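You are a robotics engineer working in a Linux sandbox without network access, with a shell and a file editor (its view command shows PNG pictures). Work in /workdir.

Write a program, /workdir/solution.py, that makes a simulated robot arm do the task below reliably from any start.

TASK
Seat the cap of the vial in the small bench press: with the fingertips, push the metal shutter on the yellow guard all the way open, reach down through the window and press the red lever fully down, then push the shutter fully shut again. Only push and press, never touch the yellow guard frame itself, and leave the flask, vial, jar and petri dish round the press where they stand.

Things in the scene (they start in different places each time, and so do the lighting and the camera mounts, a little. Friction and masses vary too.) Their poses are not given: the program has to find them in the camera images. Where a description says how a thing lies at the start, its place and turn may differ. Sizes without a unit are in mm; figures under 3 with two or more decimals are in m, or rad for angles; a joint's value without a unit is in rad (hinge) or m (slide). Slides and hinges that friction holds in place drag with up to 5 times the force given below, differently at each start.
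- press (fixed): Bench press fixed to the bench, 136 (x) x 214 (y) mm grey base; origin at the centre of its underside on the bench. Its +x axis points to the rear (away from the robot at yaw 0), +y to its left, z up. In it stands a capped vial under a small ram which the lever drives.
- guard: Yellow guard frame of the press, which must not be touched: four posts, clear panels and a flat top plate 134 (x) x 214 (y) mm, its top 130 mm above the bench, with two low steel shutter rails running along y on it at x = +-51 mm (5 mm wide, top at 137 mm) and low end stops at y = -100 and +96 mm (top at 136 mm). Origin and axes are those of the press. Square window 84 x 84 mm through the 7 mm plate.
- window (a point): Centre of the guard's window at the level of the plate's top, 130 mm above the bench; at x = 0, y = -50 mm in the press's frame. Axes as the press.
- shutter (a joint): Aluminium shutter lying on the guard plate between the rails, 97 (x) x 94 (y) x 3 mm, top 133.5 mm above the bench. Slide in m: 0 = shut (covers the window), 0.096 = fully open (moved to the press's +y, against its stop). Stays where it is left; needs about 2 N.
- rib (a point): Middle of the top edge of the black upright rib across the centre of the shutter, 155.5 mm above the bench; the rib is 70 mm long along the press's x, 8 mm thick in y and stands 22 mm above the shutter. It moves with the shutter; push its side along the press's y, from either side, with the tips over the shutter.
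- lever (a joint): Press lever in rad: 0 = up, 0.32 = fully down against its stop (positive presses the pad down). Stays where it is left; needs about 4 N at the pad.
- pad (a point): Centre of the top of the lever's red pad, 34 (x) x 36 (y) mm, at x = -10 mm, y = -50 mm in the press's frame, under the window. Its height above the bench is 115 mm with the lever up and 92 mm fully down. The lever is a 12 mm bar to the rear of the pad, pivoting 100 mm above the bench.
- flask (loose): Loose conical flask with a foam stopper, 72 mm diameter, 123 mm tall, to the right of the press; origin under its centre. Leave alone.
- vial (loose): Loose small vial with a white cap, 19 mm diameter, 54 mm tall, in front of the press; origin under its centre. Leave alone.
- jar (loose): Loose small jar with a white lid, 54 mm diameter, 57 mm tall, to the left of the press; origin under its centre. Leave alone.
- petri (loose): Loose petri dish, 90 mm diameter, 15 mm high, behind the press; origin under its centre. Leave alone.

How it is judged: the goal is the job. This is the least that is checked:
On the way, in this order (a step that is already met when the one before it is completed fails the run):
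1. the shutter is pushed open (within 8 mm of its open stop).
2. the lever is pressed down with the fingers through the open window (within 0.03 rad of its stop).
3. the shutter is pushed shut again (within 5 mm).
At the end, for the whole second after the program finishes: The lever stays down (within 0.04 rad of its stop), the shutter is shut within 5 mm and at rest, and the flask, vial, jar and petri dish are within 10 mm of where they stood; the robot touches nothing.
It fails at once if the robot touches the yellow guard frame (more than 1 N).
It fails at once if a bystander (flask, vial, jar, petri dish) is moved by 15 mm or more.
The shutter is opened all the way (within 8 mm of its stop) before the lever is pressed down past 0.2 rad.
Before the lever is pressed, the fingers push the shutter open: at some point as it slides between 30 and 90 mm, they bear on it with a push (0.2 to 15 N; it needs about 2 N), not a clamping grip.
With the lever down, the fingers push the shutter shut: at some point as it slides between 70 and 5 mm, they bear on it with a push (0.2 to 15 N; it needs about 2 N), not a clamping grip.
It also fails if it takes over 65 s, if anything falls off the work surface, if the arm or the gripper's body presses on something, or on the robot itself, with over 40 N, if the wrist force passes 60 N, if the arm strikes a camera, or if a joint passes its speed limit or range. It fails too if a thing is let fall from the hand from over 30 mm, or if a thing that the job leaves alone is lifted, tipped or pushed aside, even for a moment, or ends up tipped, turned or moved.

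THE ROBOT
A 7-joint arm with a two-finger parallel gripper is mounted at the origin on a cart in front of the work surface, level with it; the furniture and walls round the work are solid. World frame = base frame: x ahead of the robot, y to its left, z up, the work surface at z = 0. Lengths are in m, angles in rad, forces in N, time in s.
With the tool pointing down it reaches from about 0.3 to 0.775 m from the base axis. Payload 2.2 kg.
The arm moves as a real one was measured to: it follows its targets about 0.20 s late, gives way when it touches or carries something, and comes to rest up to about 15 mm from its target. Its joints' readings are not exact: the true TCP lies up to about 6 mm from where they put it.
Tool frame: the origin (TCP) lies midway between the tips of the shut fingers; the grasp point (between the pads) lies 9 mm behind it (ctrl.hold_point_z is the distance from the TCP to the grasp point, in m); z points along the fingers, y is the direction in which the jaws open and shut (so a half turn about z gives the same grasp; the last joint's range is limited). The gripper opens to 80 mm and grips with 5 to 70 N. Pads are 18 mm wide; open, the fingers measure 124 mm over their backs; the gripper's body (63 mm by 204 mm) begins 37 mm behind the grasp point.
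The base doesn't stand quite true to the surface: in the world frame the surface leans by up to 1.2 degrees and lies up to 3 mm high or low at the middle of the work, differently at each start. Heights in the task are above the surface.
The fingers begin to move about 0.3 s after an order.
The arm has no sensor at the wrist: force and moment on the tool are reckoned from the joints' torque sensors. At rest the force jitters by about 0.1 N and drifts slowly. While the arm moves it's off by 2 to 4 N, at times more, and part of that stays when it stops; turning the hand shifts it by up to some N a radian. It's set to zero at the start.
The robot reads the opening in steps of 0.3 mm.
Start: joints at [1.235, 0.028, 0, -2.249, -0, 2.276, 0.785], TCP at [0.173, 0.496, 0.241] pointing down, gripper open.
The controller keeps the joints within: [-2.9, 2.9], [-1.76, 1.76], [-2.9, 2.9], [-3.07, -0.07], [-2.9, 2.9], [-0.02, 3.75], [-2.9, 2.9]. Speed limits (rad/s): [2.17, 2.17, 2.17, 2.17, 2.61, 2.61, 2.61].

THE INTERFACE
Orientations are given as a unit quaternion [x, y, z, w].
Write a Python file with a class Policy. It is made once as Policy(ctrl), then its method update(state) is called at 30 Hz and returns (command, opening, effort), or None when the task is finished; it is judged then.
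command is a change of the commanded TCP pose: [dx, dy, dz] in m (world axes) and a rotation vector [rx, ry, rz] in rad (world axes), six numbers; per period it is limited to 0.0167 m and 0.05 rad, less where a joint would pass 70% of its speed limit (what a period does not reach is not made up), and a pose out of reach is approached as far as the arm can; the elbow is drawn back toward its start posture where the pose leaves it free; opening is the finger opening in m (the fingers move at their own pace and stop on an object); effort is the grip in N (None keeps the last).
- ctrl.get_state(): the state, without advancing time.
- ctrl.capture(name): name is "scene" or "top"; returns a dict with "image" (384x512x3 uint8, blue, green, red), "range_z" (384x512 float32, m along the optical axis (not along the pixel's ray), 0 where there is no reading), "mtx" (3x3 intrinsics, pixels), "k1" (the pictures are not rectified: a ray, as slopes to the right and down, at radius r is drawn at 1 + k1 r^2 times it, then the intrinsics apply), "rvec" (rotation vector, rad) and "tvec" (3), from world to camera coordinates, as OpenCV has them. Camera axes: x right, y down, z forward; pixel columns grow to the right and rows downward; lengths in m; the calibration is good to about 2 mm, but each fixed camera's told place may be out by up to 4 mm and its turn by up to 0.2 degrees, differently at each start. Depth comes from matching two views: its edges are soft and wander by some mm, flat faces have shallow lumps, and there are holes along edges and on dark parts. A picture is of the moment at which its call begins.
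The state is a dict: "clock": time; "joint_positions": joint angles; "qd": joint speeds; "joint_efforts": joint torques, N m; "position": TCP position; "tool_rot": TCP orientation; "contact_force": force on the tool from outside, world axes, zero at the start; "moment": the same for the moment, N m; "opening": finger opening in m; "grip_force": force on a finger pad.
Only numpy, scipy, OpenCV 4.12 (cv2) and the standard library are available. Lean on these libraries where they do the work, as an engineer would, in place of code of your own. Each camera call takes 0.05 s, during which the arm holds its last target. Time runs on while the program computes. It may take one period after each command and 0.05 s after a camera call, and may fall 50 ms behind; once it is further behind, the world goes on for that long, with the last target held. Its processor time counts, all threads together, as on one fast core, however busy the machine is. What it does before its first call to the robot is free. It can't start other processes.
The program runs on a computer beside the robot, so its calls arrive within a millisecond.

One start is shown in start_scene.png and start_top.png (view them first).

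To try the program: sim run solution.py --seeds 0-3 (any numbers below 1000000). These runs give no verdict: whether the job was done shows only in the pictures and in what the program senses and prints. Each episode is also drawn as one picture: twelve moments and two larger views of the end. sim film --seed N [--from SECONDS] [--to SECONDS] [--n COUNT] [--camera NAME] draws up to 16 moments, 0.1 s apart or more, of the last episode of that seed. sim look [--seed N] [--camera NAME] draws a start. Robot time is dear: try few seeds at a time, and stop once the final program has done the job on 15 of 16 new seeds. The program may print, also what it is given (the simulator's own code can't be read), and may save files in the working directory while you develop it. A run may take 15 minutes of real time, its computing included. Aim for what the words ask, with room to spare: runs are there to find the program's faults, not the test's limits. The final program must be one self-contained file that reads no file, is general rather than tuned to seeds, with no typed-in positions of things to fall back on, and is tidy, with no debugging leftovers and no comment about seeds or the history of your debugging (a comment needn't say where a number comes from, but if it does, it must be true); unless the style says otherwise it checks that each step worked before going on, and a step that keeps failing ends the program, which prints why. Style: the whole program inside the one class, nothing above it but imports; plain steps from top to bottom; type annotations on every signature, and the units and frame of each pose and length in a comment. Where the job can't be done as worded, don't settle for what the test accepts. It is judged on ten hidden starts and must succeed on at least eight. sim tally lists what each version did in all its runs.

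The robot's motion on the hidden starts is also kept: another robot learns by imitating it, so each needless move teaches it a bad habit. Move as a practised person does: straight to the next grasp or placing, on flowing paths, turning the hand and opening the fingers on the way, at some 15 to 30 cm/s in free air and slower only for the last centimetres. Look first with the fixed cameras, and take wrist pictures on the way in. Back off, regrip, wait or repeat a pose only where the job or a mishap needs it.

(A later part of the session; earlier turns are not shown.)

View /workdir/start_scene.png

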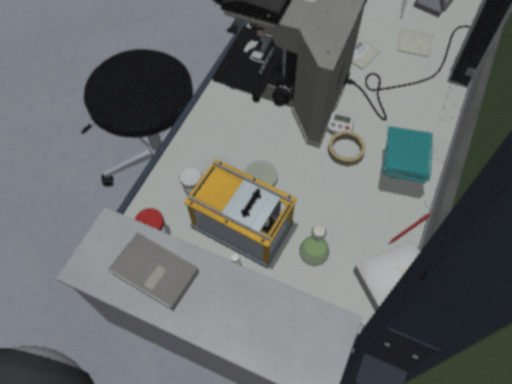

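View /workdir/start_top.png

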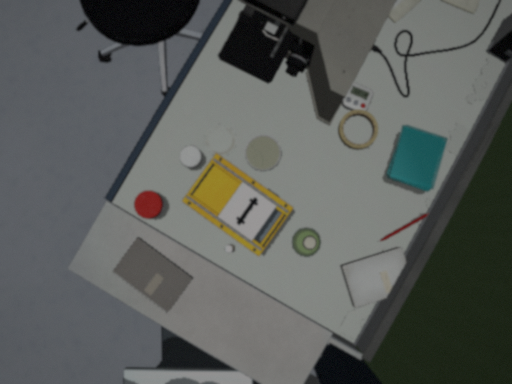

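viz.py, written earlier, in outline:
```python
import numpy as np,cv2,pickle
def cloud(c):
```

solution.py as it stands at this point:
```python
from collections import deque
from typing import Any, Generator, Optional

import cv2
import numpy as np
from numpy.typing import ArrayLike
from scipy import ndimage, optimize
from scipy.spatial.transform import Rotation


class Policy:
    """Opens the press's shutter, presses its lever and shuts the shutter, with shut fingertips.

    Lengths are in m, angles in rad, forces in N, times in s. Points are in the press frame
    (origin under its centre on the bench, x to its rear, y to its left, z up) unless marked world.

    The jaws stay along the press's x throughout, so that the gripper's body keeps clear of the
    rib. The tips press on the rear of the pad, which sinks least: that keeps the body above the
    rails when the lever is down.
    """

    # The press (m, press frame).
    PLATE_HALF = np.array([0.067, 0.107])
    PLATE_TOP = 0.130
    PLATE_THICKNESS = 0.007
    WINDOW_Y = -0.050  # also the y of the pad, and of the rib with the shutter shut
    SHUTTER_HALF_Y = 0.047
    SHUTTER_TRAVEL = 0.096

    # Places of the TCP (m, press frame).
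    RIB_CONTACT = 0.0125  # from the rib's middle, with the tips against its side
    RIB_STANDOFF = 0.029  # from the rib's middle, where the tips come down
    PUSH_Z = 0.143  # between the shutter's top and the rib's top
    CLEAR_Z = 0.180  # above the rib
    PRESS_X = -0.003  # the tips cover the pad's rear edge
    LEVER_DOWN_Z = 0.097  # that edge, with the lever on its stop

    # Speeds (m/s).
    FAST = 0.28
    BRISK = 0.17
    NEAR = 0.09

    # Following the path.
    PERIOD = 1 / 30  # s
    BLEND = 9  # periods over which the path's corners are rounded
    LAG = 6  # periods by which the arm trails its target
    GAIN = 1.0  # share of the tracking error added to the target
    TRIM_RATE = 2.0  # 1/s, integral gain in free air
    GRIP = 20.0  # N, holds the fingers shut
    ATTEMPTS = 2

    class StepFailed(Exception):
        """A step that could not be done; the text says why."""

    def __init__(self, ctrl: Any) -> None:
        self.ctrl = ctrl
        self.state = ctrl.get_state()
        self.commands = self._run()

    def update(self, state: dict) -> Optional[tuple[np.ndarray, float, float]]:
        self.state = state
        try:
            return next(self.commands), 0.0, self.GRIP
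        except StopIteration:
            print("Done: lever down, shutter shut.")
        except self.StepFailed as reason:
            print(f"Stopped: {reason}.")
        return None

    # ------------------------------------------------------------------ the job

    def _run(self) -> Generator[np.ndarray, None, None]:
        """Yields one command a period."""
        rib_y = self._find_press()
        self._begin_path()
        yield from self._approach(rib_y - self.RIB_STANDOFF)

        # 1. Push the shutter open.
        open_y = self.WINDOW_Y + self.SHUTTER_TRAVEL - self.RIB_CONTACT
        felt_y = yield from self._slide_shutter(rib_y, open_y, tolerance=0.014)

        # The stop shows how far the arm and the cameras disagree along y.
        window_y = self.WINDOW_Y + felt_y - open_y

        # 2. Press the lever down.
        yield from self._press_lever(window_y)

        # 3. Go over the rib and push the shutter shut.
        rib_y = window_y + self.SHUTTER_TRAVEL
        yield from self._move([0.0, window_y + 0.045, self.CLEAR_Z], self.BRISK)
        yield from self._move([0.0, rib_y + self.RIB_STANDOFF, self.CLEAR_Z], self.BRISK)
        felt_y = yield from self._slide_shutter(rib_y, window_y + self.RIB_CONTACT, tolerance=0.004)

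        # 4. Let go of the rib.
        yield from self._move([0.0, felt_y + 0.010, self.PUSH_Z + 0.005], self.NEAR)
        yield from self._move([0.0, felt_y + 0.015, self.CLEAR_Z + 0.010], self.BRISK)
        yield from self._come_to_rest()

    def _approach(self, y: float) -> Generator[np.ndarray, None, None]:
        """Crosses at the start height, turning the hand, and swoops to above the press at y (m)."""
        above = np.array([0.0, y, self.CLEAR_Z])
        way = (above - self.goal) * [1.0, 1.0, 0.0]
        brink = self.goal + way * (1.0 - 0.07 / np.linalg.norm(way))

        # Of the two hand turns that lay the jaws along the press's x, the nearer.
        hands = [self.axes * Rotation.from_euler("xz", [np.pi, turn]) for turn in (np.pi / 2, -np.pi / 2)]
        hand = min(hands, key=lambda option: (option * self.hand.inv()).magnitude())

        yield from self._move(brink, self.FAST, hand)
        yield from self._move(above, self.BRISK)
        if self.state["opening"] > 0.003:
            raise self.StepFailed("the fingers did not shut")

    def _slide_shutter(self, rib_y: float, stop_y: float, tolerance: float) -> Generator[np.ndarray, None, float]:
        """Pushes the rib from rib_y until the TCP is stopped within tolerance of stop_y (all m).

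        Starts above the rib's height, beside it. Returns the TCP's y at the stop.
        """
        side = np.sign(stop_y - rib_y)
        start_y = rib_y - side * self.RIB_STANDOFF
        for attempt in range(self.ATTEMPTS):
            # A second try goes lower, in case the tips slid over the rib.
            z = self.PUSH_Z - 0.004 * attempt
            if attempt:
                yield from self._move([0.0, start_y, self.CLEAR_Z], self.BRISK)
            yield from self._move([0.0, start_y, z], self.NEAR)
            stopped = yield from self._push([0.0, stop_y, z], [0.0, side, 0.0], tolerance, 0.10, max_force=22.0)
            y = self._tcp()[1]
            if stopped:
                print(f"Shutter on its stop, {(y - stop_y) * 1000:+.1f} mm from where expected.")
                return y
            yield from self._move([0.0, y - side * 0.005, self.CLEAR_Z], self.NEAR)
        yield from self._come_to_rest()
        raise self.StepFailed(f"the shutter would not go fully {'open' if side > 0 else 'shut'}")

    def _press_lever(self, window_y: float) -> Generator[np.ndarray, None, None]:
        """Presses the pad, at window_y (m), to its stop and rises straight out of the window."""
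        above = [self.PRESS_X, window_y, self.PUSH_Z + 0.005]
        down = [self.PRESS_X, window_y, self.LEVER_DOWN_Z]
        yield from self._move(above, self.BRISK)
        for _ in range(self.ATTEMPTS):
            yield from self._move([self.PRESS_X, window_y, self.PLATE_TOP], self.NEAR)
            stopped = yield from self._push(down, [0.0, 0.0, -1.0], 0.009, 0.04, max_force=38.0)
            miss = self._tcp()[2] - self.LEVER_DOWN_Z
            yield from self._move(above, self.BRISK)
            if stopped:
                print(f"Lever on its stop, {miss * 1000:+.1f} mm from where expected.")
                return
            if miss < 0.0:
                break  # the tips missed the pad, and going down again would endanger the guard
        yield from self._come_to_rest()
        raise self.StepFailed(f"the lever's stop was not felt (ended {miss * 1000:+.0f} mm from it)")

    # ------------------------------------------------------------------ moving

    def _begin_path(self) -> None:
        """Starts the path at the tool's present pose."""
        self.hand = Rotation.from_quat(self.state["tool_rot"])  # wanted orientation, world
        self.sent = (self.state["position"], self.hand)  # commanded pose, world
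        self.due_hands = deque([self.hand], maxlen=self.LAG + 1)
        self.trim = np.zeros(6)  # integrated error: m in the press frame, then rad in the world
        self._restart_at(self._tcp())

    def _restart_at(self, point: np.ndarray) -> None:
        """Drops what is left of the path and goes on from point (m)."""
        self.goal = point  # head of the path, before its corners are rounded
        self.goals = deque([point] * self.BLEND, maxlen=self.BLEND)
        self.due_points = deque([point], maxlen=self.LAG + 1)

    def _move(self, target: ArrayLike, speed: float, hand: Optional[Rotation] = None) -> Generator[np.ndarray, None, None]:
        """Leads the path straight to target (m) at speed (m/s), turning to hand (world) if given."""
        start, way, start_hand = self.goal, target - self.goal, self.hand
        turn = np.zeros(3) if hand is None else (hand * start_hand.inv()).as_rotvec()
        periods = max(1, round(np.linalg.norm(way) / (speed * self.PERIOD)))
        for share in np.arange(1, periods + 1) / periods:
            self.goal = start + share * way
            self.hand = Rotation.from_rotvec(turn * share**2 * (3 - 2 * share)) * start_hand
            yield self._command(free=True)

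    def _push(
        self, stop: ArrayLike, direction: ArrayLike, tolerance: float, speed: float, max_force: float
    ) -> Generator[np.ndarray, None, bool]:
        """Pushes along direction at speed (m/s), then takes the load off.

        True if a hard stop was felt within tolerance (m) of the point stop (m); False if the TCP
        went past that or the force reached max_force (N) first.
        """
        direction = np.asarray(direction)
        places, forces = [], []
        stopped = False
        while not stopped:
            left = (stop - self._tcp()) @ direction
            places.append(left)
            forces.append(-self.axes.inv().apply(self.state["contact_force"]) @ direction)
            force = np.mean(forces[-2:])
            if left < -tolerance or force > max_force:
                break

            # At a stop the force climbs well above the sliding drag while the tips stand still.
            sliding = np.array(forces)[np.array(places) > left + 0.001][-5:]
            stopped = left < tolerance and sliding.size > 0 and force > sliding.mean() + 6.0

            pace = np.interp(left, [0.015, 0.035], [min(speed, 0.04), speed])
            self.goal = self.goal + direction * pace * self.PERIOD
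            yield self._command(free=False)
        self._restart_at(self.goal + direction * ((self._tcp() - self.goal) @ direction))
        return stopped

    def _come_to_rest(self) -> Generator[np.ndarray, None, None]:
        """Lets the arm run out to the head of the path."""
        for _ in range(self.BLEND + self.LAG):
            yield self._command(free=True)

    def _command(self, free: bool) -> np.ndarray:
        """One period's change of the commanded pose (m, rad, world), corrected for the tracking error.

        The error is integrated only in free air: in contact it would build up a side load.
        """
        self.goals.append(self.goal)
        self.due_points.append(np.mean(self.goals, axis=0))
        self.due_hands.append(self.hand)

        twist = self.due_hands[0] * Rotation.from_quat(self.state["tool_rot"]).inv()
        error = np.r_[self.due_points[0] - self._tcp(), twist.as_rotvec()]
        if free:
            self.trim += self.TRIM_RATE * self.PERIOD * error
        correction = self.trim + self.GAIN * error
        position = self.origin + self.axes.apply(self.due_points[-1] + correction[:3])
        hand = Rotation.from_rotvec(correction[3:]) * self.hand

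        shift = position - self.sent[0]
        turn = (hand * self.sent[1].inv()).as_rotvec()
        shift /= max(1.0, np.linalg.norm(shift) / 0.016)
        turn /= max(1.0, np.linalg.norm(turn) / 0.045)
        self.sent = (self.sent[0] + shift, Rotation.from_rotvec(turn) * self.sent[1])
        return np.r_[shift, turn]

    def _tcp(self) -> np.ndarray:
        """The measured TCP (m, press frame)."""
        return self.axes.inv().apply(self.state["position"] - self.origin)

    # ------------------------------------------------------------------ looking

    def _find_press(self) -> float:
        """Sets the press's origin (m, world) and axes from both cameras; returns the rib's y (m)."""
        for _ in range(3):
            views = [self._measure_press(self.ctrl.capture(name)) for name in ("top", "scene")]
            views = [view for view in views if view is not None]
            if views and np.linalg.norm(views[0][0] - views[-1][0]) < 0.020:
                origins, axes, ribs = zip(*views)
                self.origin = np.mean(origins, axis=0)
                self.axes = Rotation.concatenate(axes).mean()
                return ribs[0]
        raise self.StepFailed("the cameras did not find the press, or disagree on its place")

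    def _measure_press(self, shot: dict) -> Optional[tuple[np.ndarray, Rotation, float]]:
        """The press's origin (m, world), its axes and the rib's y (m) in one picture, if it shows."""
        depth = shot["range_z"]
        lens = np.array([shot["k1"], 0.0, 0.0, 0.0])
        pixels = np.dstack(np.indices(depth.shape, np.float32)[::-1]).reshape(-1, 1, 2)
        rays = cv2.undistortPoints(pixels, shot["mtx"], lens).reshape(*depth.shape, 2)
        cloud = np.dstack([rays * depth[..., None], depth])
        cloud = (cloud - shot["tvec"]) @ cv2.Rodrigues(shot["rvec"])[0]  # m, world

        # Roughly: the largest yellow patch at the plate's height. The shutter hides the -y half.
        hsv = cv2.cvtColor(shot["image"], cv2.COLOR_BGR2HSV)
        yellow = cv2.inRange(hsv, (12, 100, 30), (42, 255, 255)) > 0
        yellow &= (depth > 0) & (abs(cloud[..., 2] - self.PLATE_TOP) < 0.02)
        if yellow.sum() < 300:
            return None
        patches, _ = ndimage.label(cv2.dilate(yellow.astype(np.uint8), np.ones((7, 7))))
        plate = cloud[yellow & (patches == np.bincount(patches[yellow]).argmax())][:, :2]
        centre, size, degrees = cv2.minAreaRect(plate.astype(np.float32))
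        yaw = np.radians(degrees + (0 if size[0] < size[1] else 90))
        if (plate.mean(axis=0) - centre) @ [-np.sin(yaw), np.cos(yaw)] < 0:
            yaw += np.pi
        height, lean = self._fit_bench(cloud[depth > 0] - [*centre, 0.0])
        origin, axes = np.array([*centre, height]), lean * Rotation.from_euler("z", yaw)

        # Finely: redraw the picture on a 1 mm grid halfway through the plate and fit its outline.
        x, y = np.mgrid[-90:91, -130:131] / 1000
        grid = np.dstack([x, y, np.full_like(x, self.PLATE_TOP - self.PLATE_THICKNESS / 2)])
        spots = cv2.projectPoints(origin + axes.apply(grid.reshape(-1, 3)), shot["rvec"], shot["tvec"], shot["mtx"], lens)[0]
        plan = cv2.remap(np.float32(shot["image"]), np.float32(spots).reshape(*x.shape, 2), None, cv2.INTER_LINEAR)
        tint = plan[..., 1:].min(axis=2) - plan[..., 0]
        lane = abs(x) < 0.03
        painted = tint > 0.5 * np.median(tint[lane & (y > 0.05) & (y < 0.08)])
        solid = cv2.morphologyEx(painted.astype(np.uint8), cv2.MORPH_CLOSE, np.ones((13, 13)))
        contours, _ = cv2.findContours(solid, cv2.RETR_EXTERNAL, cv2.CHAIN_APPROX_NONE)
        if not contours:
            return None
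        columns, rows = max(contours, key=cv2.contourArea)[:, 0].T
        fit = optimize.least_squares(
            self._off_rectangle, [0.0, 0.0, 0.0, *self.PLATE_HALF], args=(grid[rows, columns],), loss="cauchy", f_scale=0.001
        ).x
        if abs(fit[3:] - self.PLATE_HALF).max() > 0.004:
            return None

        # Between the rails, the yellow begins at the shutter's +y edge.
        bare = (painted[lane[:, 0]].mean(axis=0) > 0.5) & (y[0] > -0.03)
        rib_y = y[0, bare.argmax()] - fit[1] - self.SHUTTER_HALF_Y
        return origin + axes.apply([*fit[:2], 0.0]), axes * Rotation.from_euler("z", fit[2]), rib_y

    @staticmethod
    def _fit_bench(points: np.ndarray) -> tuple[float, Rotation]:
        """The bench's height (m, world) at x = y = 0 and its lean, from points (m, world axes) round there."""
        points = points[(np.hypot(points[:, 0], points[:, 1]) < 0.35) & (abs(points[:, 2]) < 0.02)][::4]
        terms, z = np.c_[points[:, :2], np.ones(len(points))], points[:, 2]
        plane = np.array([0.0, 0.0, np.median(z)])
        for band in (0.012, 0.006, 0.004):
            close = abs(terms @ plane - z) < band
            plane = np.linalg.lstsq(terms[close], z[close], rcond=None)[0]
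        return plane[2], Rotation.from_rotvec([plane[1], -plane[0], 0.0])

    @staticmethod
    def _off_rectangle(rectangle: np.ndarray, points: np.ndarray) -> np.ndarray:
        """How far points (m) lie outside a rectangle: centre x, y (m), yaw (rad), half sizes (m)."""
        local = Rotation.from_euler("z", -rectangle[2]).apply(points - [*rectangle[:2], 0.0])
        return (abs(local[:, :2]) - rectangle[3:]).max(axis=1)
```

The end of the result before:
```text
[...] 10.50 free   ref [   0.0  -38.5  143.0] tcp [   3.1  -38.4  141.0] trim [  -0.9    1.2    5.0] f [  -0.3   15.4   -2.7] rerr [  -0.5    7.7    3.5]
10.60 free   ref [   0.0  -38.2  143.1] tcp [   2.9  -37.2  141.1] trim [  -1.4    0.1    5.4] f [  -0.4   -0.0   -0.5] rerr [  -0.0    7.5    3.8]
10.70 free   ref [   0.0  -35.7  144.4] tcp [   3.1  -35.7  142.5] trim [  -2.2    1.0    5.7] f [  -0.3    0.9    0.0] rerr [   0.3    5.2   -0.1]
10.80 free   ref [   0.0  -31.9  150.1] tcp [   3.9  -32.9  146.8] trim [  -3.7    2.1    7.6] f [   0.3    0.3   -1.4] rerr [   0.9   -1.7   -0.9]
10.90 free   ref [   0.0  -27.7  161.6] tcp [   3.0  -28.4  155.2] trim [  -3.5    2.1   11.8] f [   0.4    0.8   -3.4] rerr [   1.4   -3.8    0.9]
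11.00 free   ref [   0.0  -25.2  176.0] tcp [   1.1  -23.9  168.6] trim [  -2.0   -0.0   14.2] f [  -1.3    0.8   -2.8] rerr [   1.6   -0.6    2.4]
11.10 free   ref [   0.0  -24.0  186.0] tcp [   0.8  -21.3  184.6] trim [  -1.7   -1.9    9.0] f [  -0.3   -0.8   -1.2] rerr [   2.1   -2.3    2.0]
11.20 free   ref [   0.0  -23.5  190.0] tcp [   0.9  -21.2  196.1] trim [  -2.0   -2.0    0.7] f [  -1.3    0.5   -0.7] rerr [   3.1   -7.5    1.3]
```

```bash
cd /workdir; cat > ident.py <<'E'
import pickle,numpy as np
from scipy import optimize
from scipy.spatial.transform import Rotation as R
d=pickle.load(open('data/r569_140.pkl','rb'));L=d['log'];M=d['R'];o=d['o']
U=np.array([(l['sent'][0]-o)@M for l in L]);X=np.array([l['tcp'] for l in L]);F=np.array([l['f'] for l in L]);REF=np.array([l['lead'] for l in L])
print(np.unique(np.round(np.diff([l['clock'] for l in L]),3),return_counts=True))
def step(x,v,us,p,f=0):
    w,z,dl,fc=p[:4]
    for j in range(8):
        t=(j+1)/8-1-dl*30   # periods relative to the newest command
        u=np.interp(t,np.arange(-len(us)+1,1),us)
        h=1/240;a=w*w*(u-x+f)-2*z*w*v
        v2=v+a*h;fr=w*w*fc*h
        v=np.sign(v2)*max(abs(v2)-fr,0);x+=v*h
    return x,v
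def sim(p,ax,a,b):
    x=X[a,ax];v=(X[a+1,ax]-X[a-1,ax])*15;out=[]
    for i in range(a,b):
        x,v=step(x,v,U[max(0,i-8):i+1,ax],p);out.append(x-X[i+1,ax])
    return np.array(out)
if __name__=='__main__':
  for ax in range(3):
    f=lambda p:np.r_[sim(p,ax,2,115),sim(p,ax,163,190),sim(p,ax,222,268)]*1e3
    r=optimize.least_squares(f,[10,.7,.04,.004],x_scale=[10,1,.05,.005],diff_step=.02);print(ax,r.x,np.std(r.fun))
E
python3 ident.py
```

```text
(array([0.033, 0.133]), array([333,   1]))
0 [1.48139461e+01 1.06841295e+00 3.12304181e-02 6.66384764e-03] 4.906484240438116
1 [ 9.16315293e+00  6.25621622e-01  7.66170184e-02 -1.96646476e-03] 3.864096642029614
2 [ 6.45606913e+00  5.49484145e-01 -3.42644504e-02  4.99209289e-03] 1.8772030472868875
```

```bash
cd /workdir; cat > tune.py <<'E'
from ident import *
from collections import deque
def run(p,P,I,D,ref):
    x=ref[0];v=0;us=deque([x]*9,9);tr=0;e0=0;xs=[];es=[]
    for i in range(len(ref)):
        e=ref[max(0,i-6)]-x;tr+=I*e/30
        us.append(ref[i]+tr+P*e+D*(e-e0)*30);e0=e;xs.append(x);es.append(e)
        x,v=step(x,v,np.array(us),p)
    return np.array(xs),np.array(es)
for P,I,D in[(0,2,0),(1,2,0),(.5,2,0),(.5,1.5,.05),(.7,2,.08),(1,2,.06),(1,2,.1),(1,3,.14),(1.5,2,.15)]:
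    s=''
    for p in([10,.7,.05,.005],[9,.62,.075,.003],[14,1,.04,.007],[8,.6,.04,.005]):
        E=[];A=[]
        for ax in range(3):
            xs,es=run(p,P,I,D,REF[:,ax]);E.append(es[100:]);A.append(np.diff(xs,2)*900)
        s+=' | err %.1f max %.1f acc %.2f'%(np.std(E)*1e3,np.abs(E).max()*1e3,np.std(A))
    print(P,I,D,s)
print(np.std(np.diff(REF,2,axis=0)*900),np.std(np.diff(X,2,axis=0)*900))
E
python3 tune.py
```

```text
(array([0.033, 0.133]), array([333,   1]))
0 2 0  | err 4.9 max 19.3 acc 0.20 | err 5.3 max 23.0 acc 0.21 | err 5.6 max 18.3 acc 0.20 | err 5.2 max 20.6 acc 0.20
1 2 0  | err 3.2 max 17.7 acc 0.25 | err 3.5 max 20.6 acc 0.26 | err 3.6 max 17.5 acc 0.27 | err 3.4 max 19.1 acc 0.24
0.5 2 0  | err 3.7 max 18.3 acc 0.22 | err 4.0 max 21.7 acc 0.23 | err 4.3 max 17.5 acc 0.22 | err 3.9 max 19.7 acc 0.22
0.5 1.5 0.05  | err 3.8 max 17.8 acc 0.25 | err 4.0 max 20.9 acc 0.25 | err 4.4 max 17.5 acc 0.32 | err 3.9 max 19.2 acc 0.23
0.7 2 0.08  | err 3.4 max 18.2 acc 0.32 | err 3.6 max 21.0 acc 0.30 | err 3.9 max 18.9 acc 0.46 | err 3.5 max 19.6 acc 0.27
1 2 0.06  | err 3.1 max 17.9 acc 0.31 | err 3.4 max 20.4 acc 0.30 | err 3.5 max 18.6 acc 0.42 | err 3.2 max 19.2 acc 0.27
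1 2 0.1  | err 3.1 max 18.1 acc 0.39 | err 3.4 max 20.4 acc 0.36 | err 3.5 max 19.0 acc 0.61 | err 3.2 max 19.4 acc 0.31
1 3 0.14  | err 3.0 max 18.8 acc 0.52 | err 3.4 max 21.0 acc 0.47 | err 3.4 max 20.2 acc 0.91 | err 3.0 max 20.1 acc 0.37
1.5 2 0.15  | err 3.1 max 18.2 acc 0.68 | err 4.0 max 19.8 acc 0.74 | err 3.4 max 19.4 acc 1.23 | err 2.9 max 19.4 acc 0.43
1.5765913580159292 0.2847979086293125
```

```bash
cd /workdir; python3 - <<'E'
s=open('solution.py').read()
def rep(a,b,n=1):
    global s
    assert s.count(a)==n,(a,s.count(a));s=s.replace(a,b)
rep("""    GAIN = 1.0  # share of the tracking error added to the target
    TRIM_RATE = 2.0  # 1/s, integral gain in free air
""","""    GAIN = 0.6  # share of the tracking error added to the target
    TRIM_RATE = 2.2  # 1/s, integral gain
    TRIM_LEAK = 1.0  # 1/s, keeps the integral from winding up against a contact
""")
rep("self._command(free=True)","self._command()",2)
rep("self._command(free=False)","self._command(direction)")
rep("def _command(self, free: bool) -> np.ndarray:","def _command(self, pushing: ArrayLike = (0.0, 0.0, 0.0)) -> np.ndarray:")
rep("The error is integrated only in free air: in contact it would build up a side load.","The error along the unit direction pushing, which the load causes, is not integrated.")
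rep("""        if free:
            self.trim += self.TRIM_RATE * self.PERIOD * error
""","""        yielded = np.r_[np.multiply(pushing, error[:3] @ pushing), np.zeros(3)]
        self.trim += (self.TRIM_RATE * (error - yielded) - self.TRIM_LEAK * self.trim) * self.PERIOD
""")
rep("""            sliding = np.array(forces)[np.array(places) > left + 0.001][-5:]
            stopped = left < tolerance and sliding.size > 0 and force > sliding.mean() + 6.0
""","""            behind = np.array(places) > left + 0.001
            if left < tolerance and behind.any() and not behind[-4:].any():
                stopped = force > np.array(forces)[behind][-5:].mean() + 5.0
""")
rep("[0.015, 0.035]","[0.030, 0.055]")
open('solution.py','w').write(s)
w=open('wrap.txt').read().replace("_command(s,free)","_command(s,*a)").replace("_command(free)","_command(*a)").replace("'free' if free else 'push'","'push' if a else 'free'")
open('wrap.txt','w').write(w)
E
cat > summ.py <<'E'
import pickle,sys,numpy as np
from viz import *
np.set_printoptions(linewidth=220,suppress=True,precision=1)
for fn in sys.argv[1:]:
    d=pickle.load(open(fn,'rb'));L=d['log']
    X=np.array([l['tcp'] for l in L])*1e3;F=np.array([l['f'] for l in L]);E=np.array([l['rerr'] for l in L]);push=np.array([l['tag']=='push' for l in L])
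    print(fn,'yaw %.0f'%np.degrees(np.arctan2(d['R'][1,0],d['R'][0,0])),'T %.1f'%L[-1]['clock'])
    ed=np.flatnonzero(np.diff(push.astype(int)))+1
    for a,b in zip(ed[::2],ed[1::2]):
        f=np.linalg.norm(F[a:b+4],axis=1);m=(a+b)//2
        print('  push end',X[b],'mid',X[m+4],'Fmid',np.median(F[m:b-6],0),'Fmax %.1f'%f.max(),'rerr',E[b]*1e3)
    w=X[:,2]<133;print('  in window x',X[w,0].min().round(1),X[w,0].max().round(1),'y',X[w,1].min().round(1),X[w,1].max().round(1),'zmin',X[:,2].min().round(1),
      'free Fmax %.1f'%max(np.linalg.norm(F[i]) for i in range(len(F)) if not push[max(0,i-8):i+1].any()))
    o=(np.arange(len(X))>ed[3])&(np.arange(len(X))<ed[4]+8)&(abs(X[:,1]-X[ed[1],1]-12.5)<14);print('  over rib zmin',X[o,2].min().round(1))
E
cat solution.py wrap.txt > dev.py; rm data/r*; sim run dev.py --seeds 1-4; python3 summ.py data/r*
```

```text
seed 1: ran (12.97 s)
  peaks (forces smoothed over 0.04 s; joint_speed as a share of its limit): {'wrist_N': 19.51, 'joint_speed': 0.34}
  printed:
    Shutter on its stop, -5.4 mm from where expected.
    Lever on its stop, +4.0 mm from where expected.
    Shutter on its stop, -0.3 mm from where expected.
    Done: lever down, shutter shut.
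    /workdir/data/r520_210.pkl [-0.04674306  0.96921621 -6.54736347]
seed 2: ran (13.0 s)
  peaks (forces smoothed over 0.04 s; joint_speed as a share of its limit): {'wrist_N': 19.82, 'joint_speed': 0.31}
  printed:
    Shutter on its stop, -4.1 mm from where expected.
    Lever on its stop, +3.4 mm from where expected.
    Shutter on its stop, -0.1 mm from where expected.
    Done: lever down, shutter shut.
    /workdir/data/r551_200.pkl [  0.90108238   0.36880008 -32.23389662]
seed 3: ran (13.13 s)
  peaks (forces smoothed over 0.04 s; joint_speed as a share of its limit): {'wrist_N': 21.36, 'joint_speed': 0.32}
  printed:
    Shutter on its stop, +1.3 mm from where expected.
    Lever on its stop, +1.3 mm from where expected.
    Shutter on its stop, -0.6 mm from where expected.
    Done: lever down, shutter shut.
    /workdir/data/r527_133.pkl [  0.79346769  -0.79034799 -33.01892026]
seed 4: ran (13.17 s)
  peaks (forces smoothed over 0.04 s; joint_speed as a share of its limit): {'wrist_N': 18.96, 'joint_speed': 0.29}
  printed:
    Shutter on its stop, +3.1 mm from where expected.
    Lever on its stop, -0.6 mm from where expected.
    Shutter on its stop, -0.0 mm from where expected.
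    Done: lever down, shutter shut.
    /workdir/data/r611_192.pkl [ -0.75532798   0.25475657 -51.43551453]
seed 1 drawn, picture: /workdir/pics/film_14_1.png
seed 2 drawn, picture: /workdir/pics/film_14_2.png
seed 3 drawn, picture: /workdir/pics/film_14_3.png
seed 4 drawn, picture: /workdir/pics/film_14_4.png
4 run
data/r520_210.pkl yaw -7 T 11.5
  push end [  4.8  28.1 140.5] mid [  4.8  -5.2 140.4] Fmid [ 4.3 -3.8 -1. ] Fmax 15.9 rerr [-11.5  -5.7  -2.3]
  push end [ -5.  -52.9 101. ] mid [ -3.9 -52.8 116.7] Fmid [-1.7  4.5  4.7] Fmax 22.3 rerr [9.4 4.7 2. ]
  push end [ -3.4 -43.2 140.7] mid [ -4.8   2.9 138.9] Fmid [-2.5  7.1 -3.6] Fmax 20.4 rerr [ 4.4 10.5  1.6]
  in window x -7.0 2.2 y -58.7 -51.7 zmin 100.9 free Fmax 5.4
  over rib zmin 176.0
data/r527_133.pkl yaw -33 T 11.7
  push end [ -1.3  34.8 141.1] mid [ -1.1  -0.  140.9] Fmid [-0.1 -8.6 -3.4] Fmax 18.5 rerr [-8.1  6.2 -1.2]
  push end [ -7.8 -50.3  98.3] mid [ -7.1 -50.5 112.5] Fmid [-3.1 -3.   2. ] Fmax 28.2 rerr [ 1.5  5.1 -2.8]
  push end [  2.  -36.8 140.4] mid [  3.3   6.5 138.1] Fmid [ 2.8  6.1 -7.5] Fmax 19.7 rerr [ 2.4 -0.9  4.3]
  in window x -8.0 4.8 y -50.7 -43.5 zmin 98.0 free Fmax 5.8
  over rib zmin 180.6
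data/r551_200.pkl yaw -32 T 11.6
  push end [  1.5  29.4 141.7] mid [  1.4 -11.3 141.6] Fmid [ 4.6 -7.  -2.5] Fmax 15.8 rerr [-6.7 -4.9 -1.5]
  push end [ -7.8 -53.3 100.4] mid [ -7.2 -53.3 115.3] Fmid [-3.9 -0.9  4.5] Fmax 28.8 rerr [4.3 7.3 5.5]
  push end [  2.8 -41.7 139.5] mid [  3.1   6.8 139.1] Fmid [ 3.1  4.6 -3.8] Fmax 15.6 rerr [-0.1  0.7  2.6]
  in window x -8.1 5.6 y -54.2 -50.0 zmin 100.0 free Fmax 4.6
  over rib zmin 180.3
data/r611_192.pkl yaw -51 T 11.7
  push end [ -3.   36.6 141.6] mid [ -3.   -1.2 141.4] Fmid [-4.1 -2.6 -0.5] Fmax 13.5 rerr [-12.   12.1   1.3]
  push end [ -6.6 -50.1  96.4] mid [ -6.1 -50.4 111.2] Fmid [-2.8  1.   4.2] Fmax 25.6 rerr [-1.   6.5  3.2]
  push end [  1.9 -34.4 141.2] mid [  3.4  13.1 139.1] Fmid [ 1.2  8.4 -3.2] Fmax 22.0 rerr [ 7.4 -8.4  1.6]
  in window x -9.5 2.2 y -50.4 -39.9 zmin 96.1 free Fmax 5.5
  over rib zmin 178.0
```

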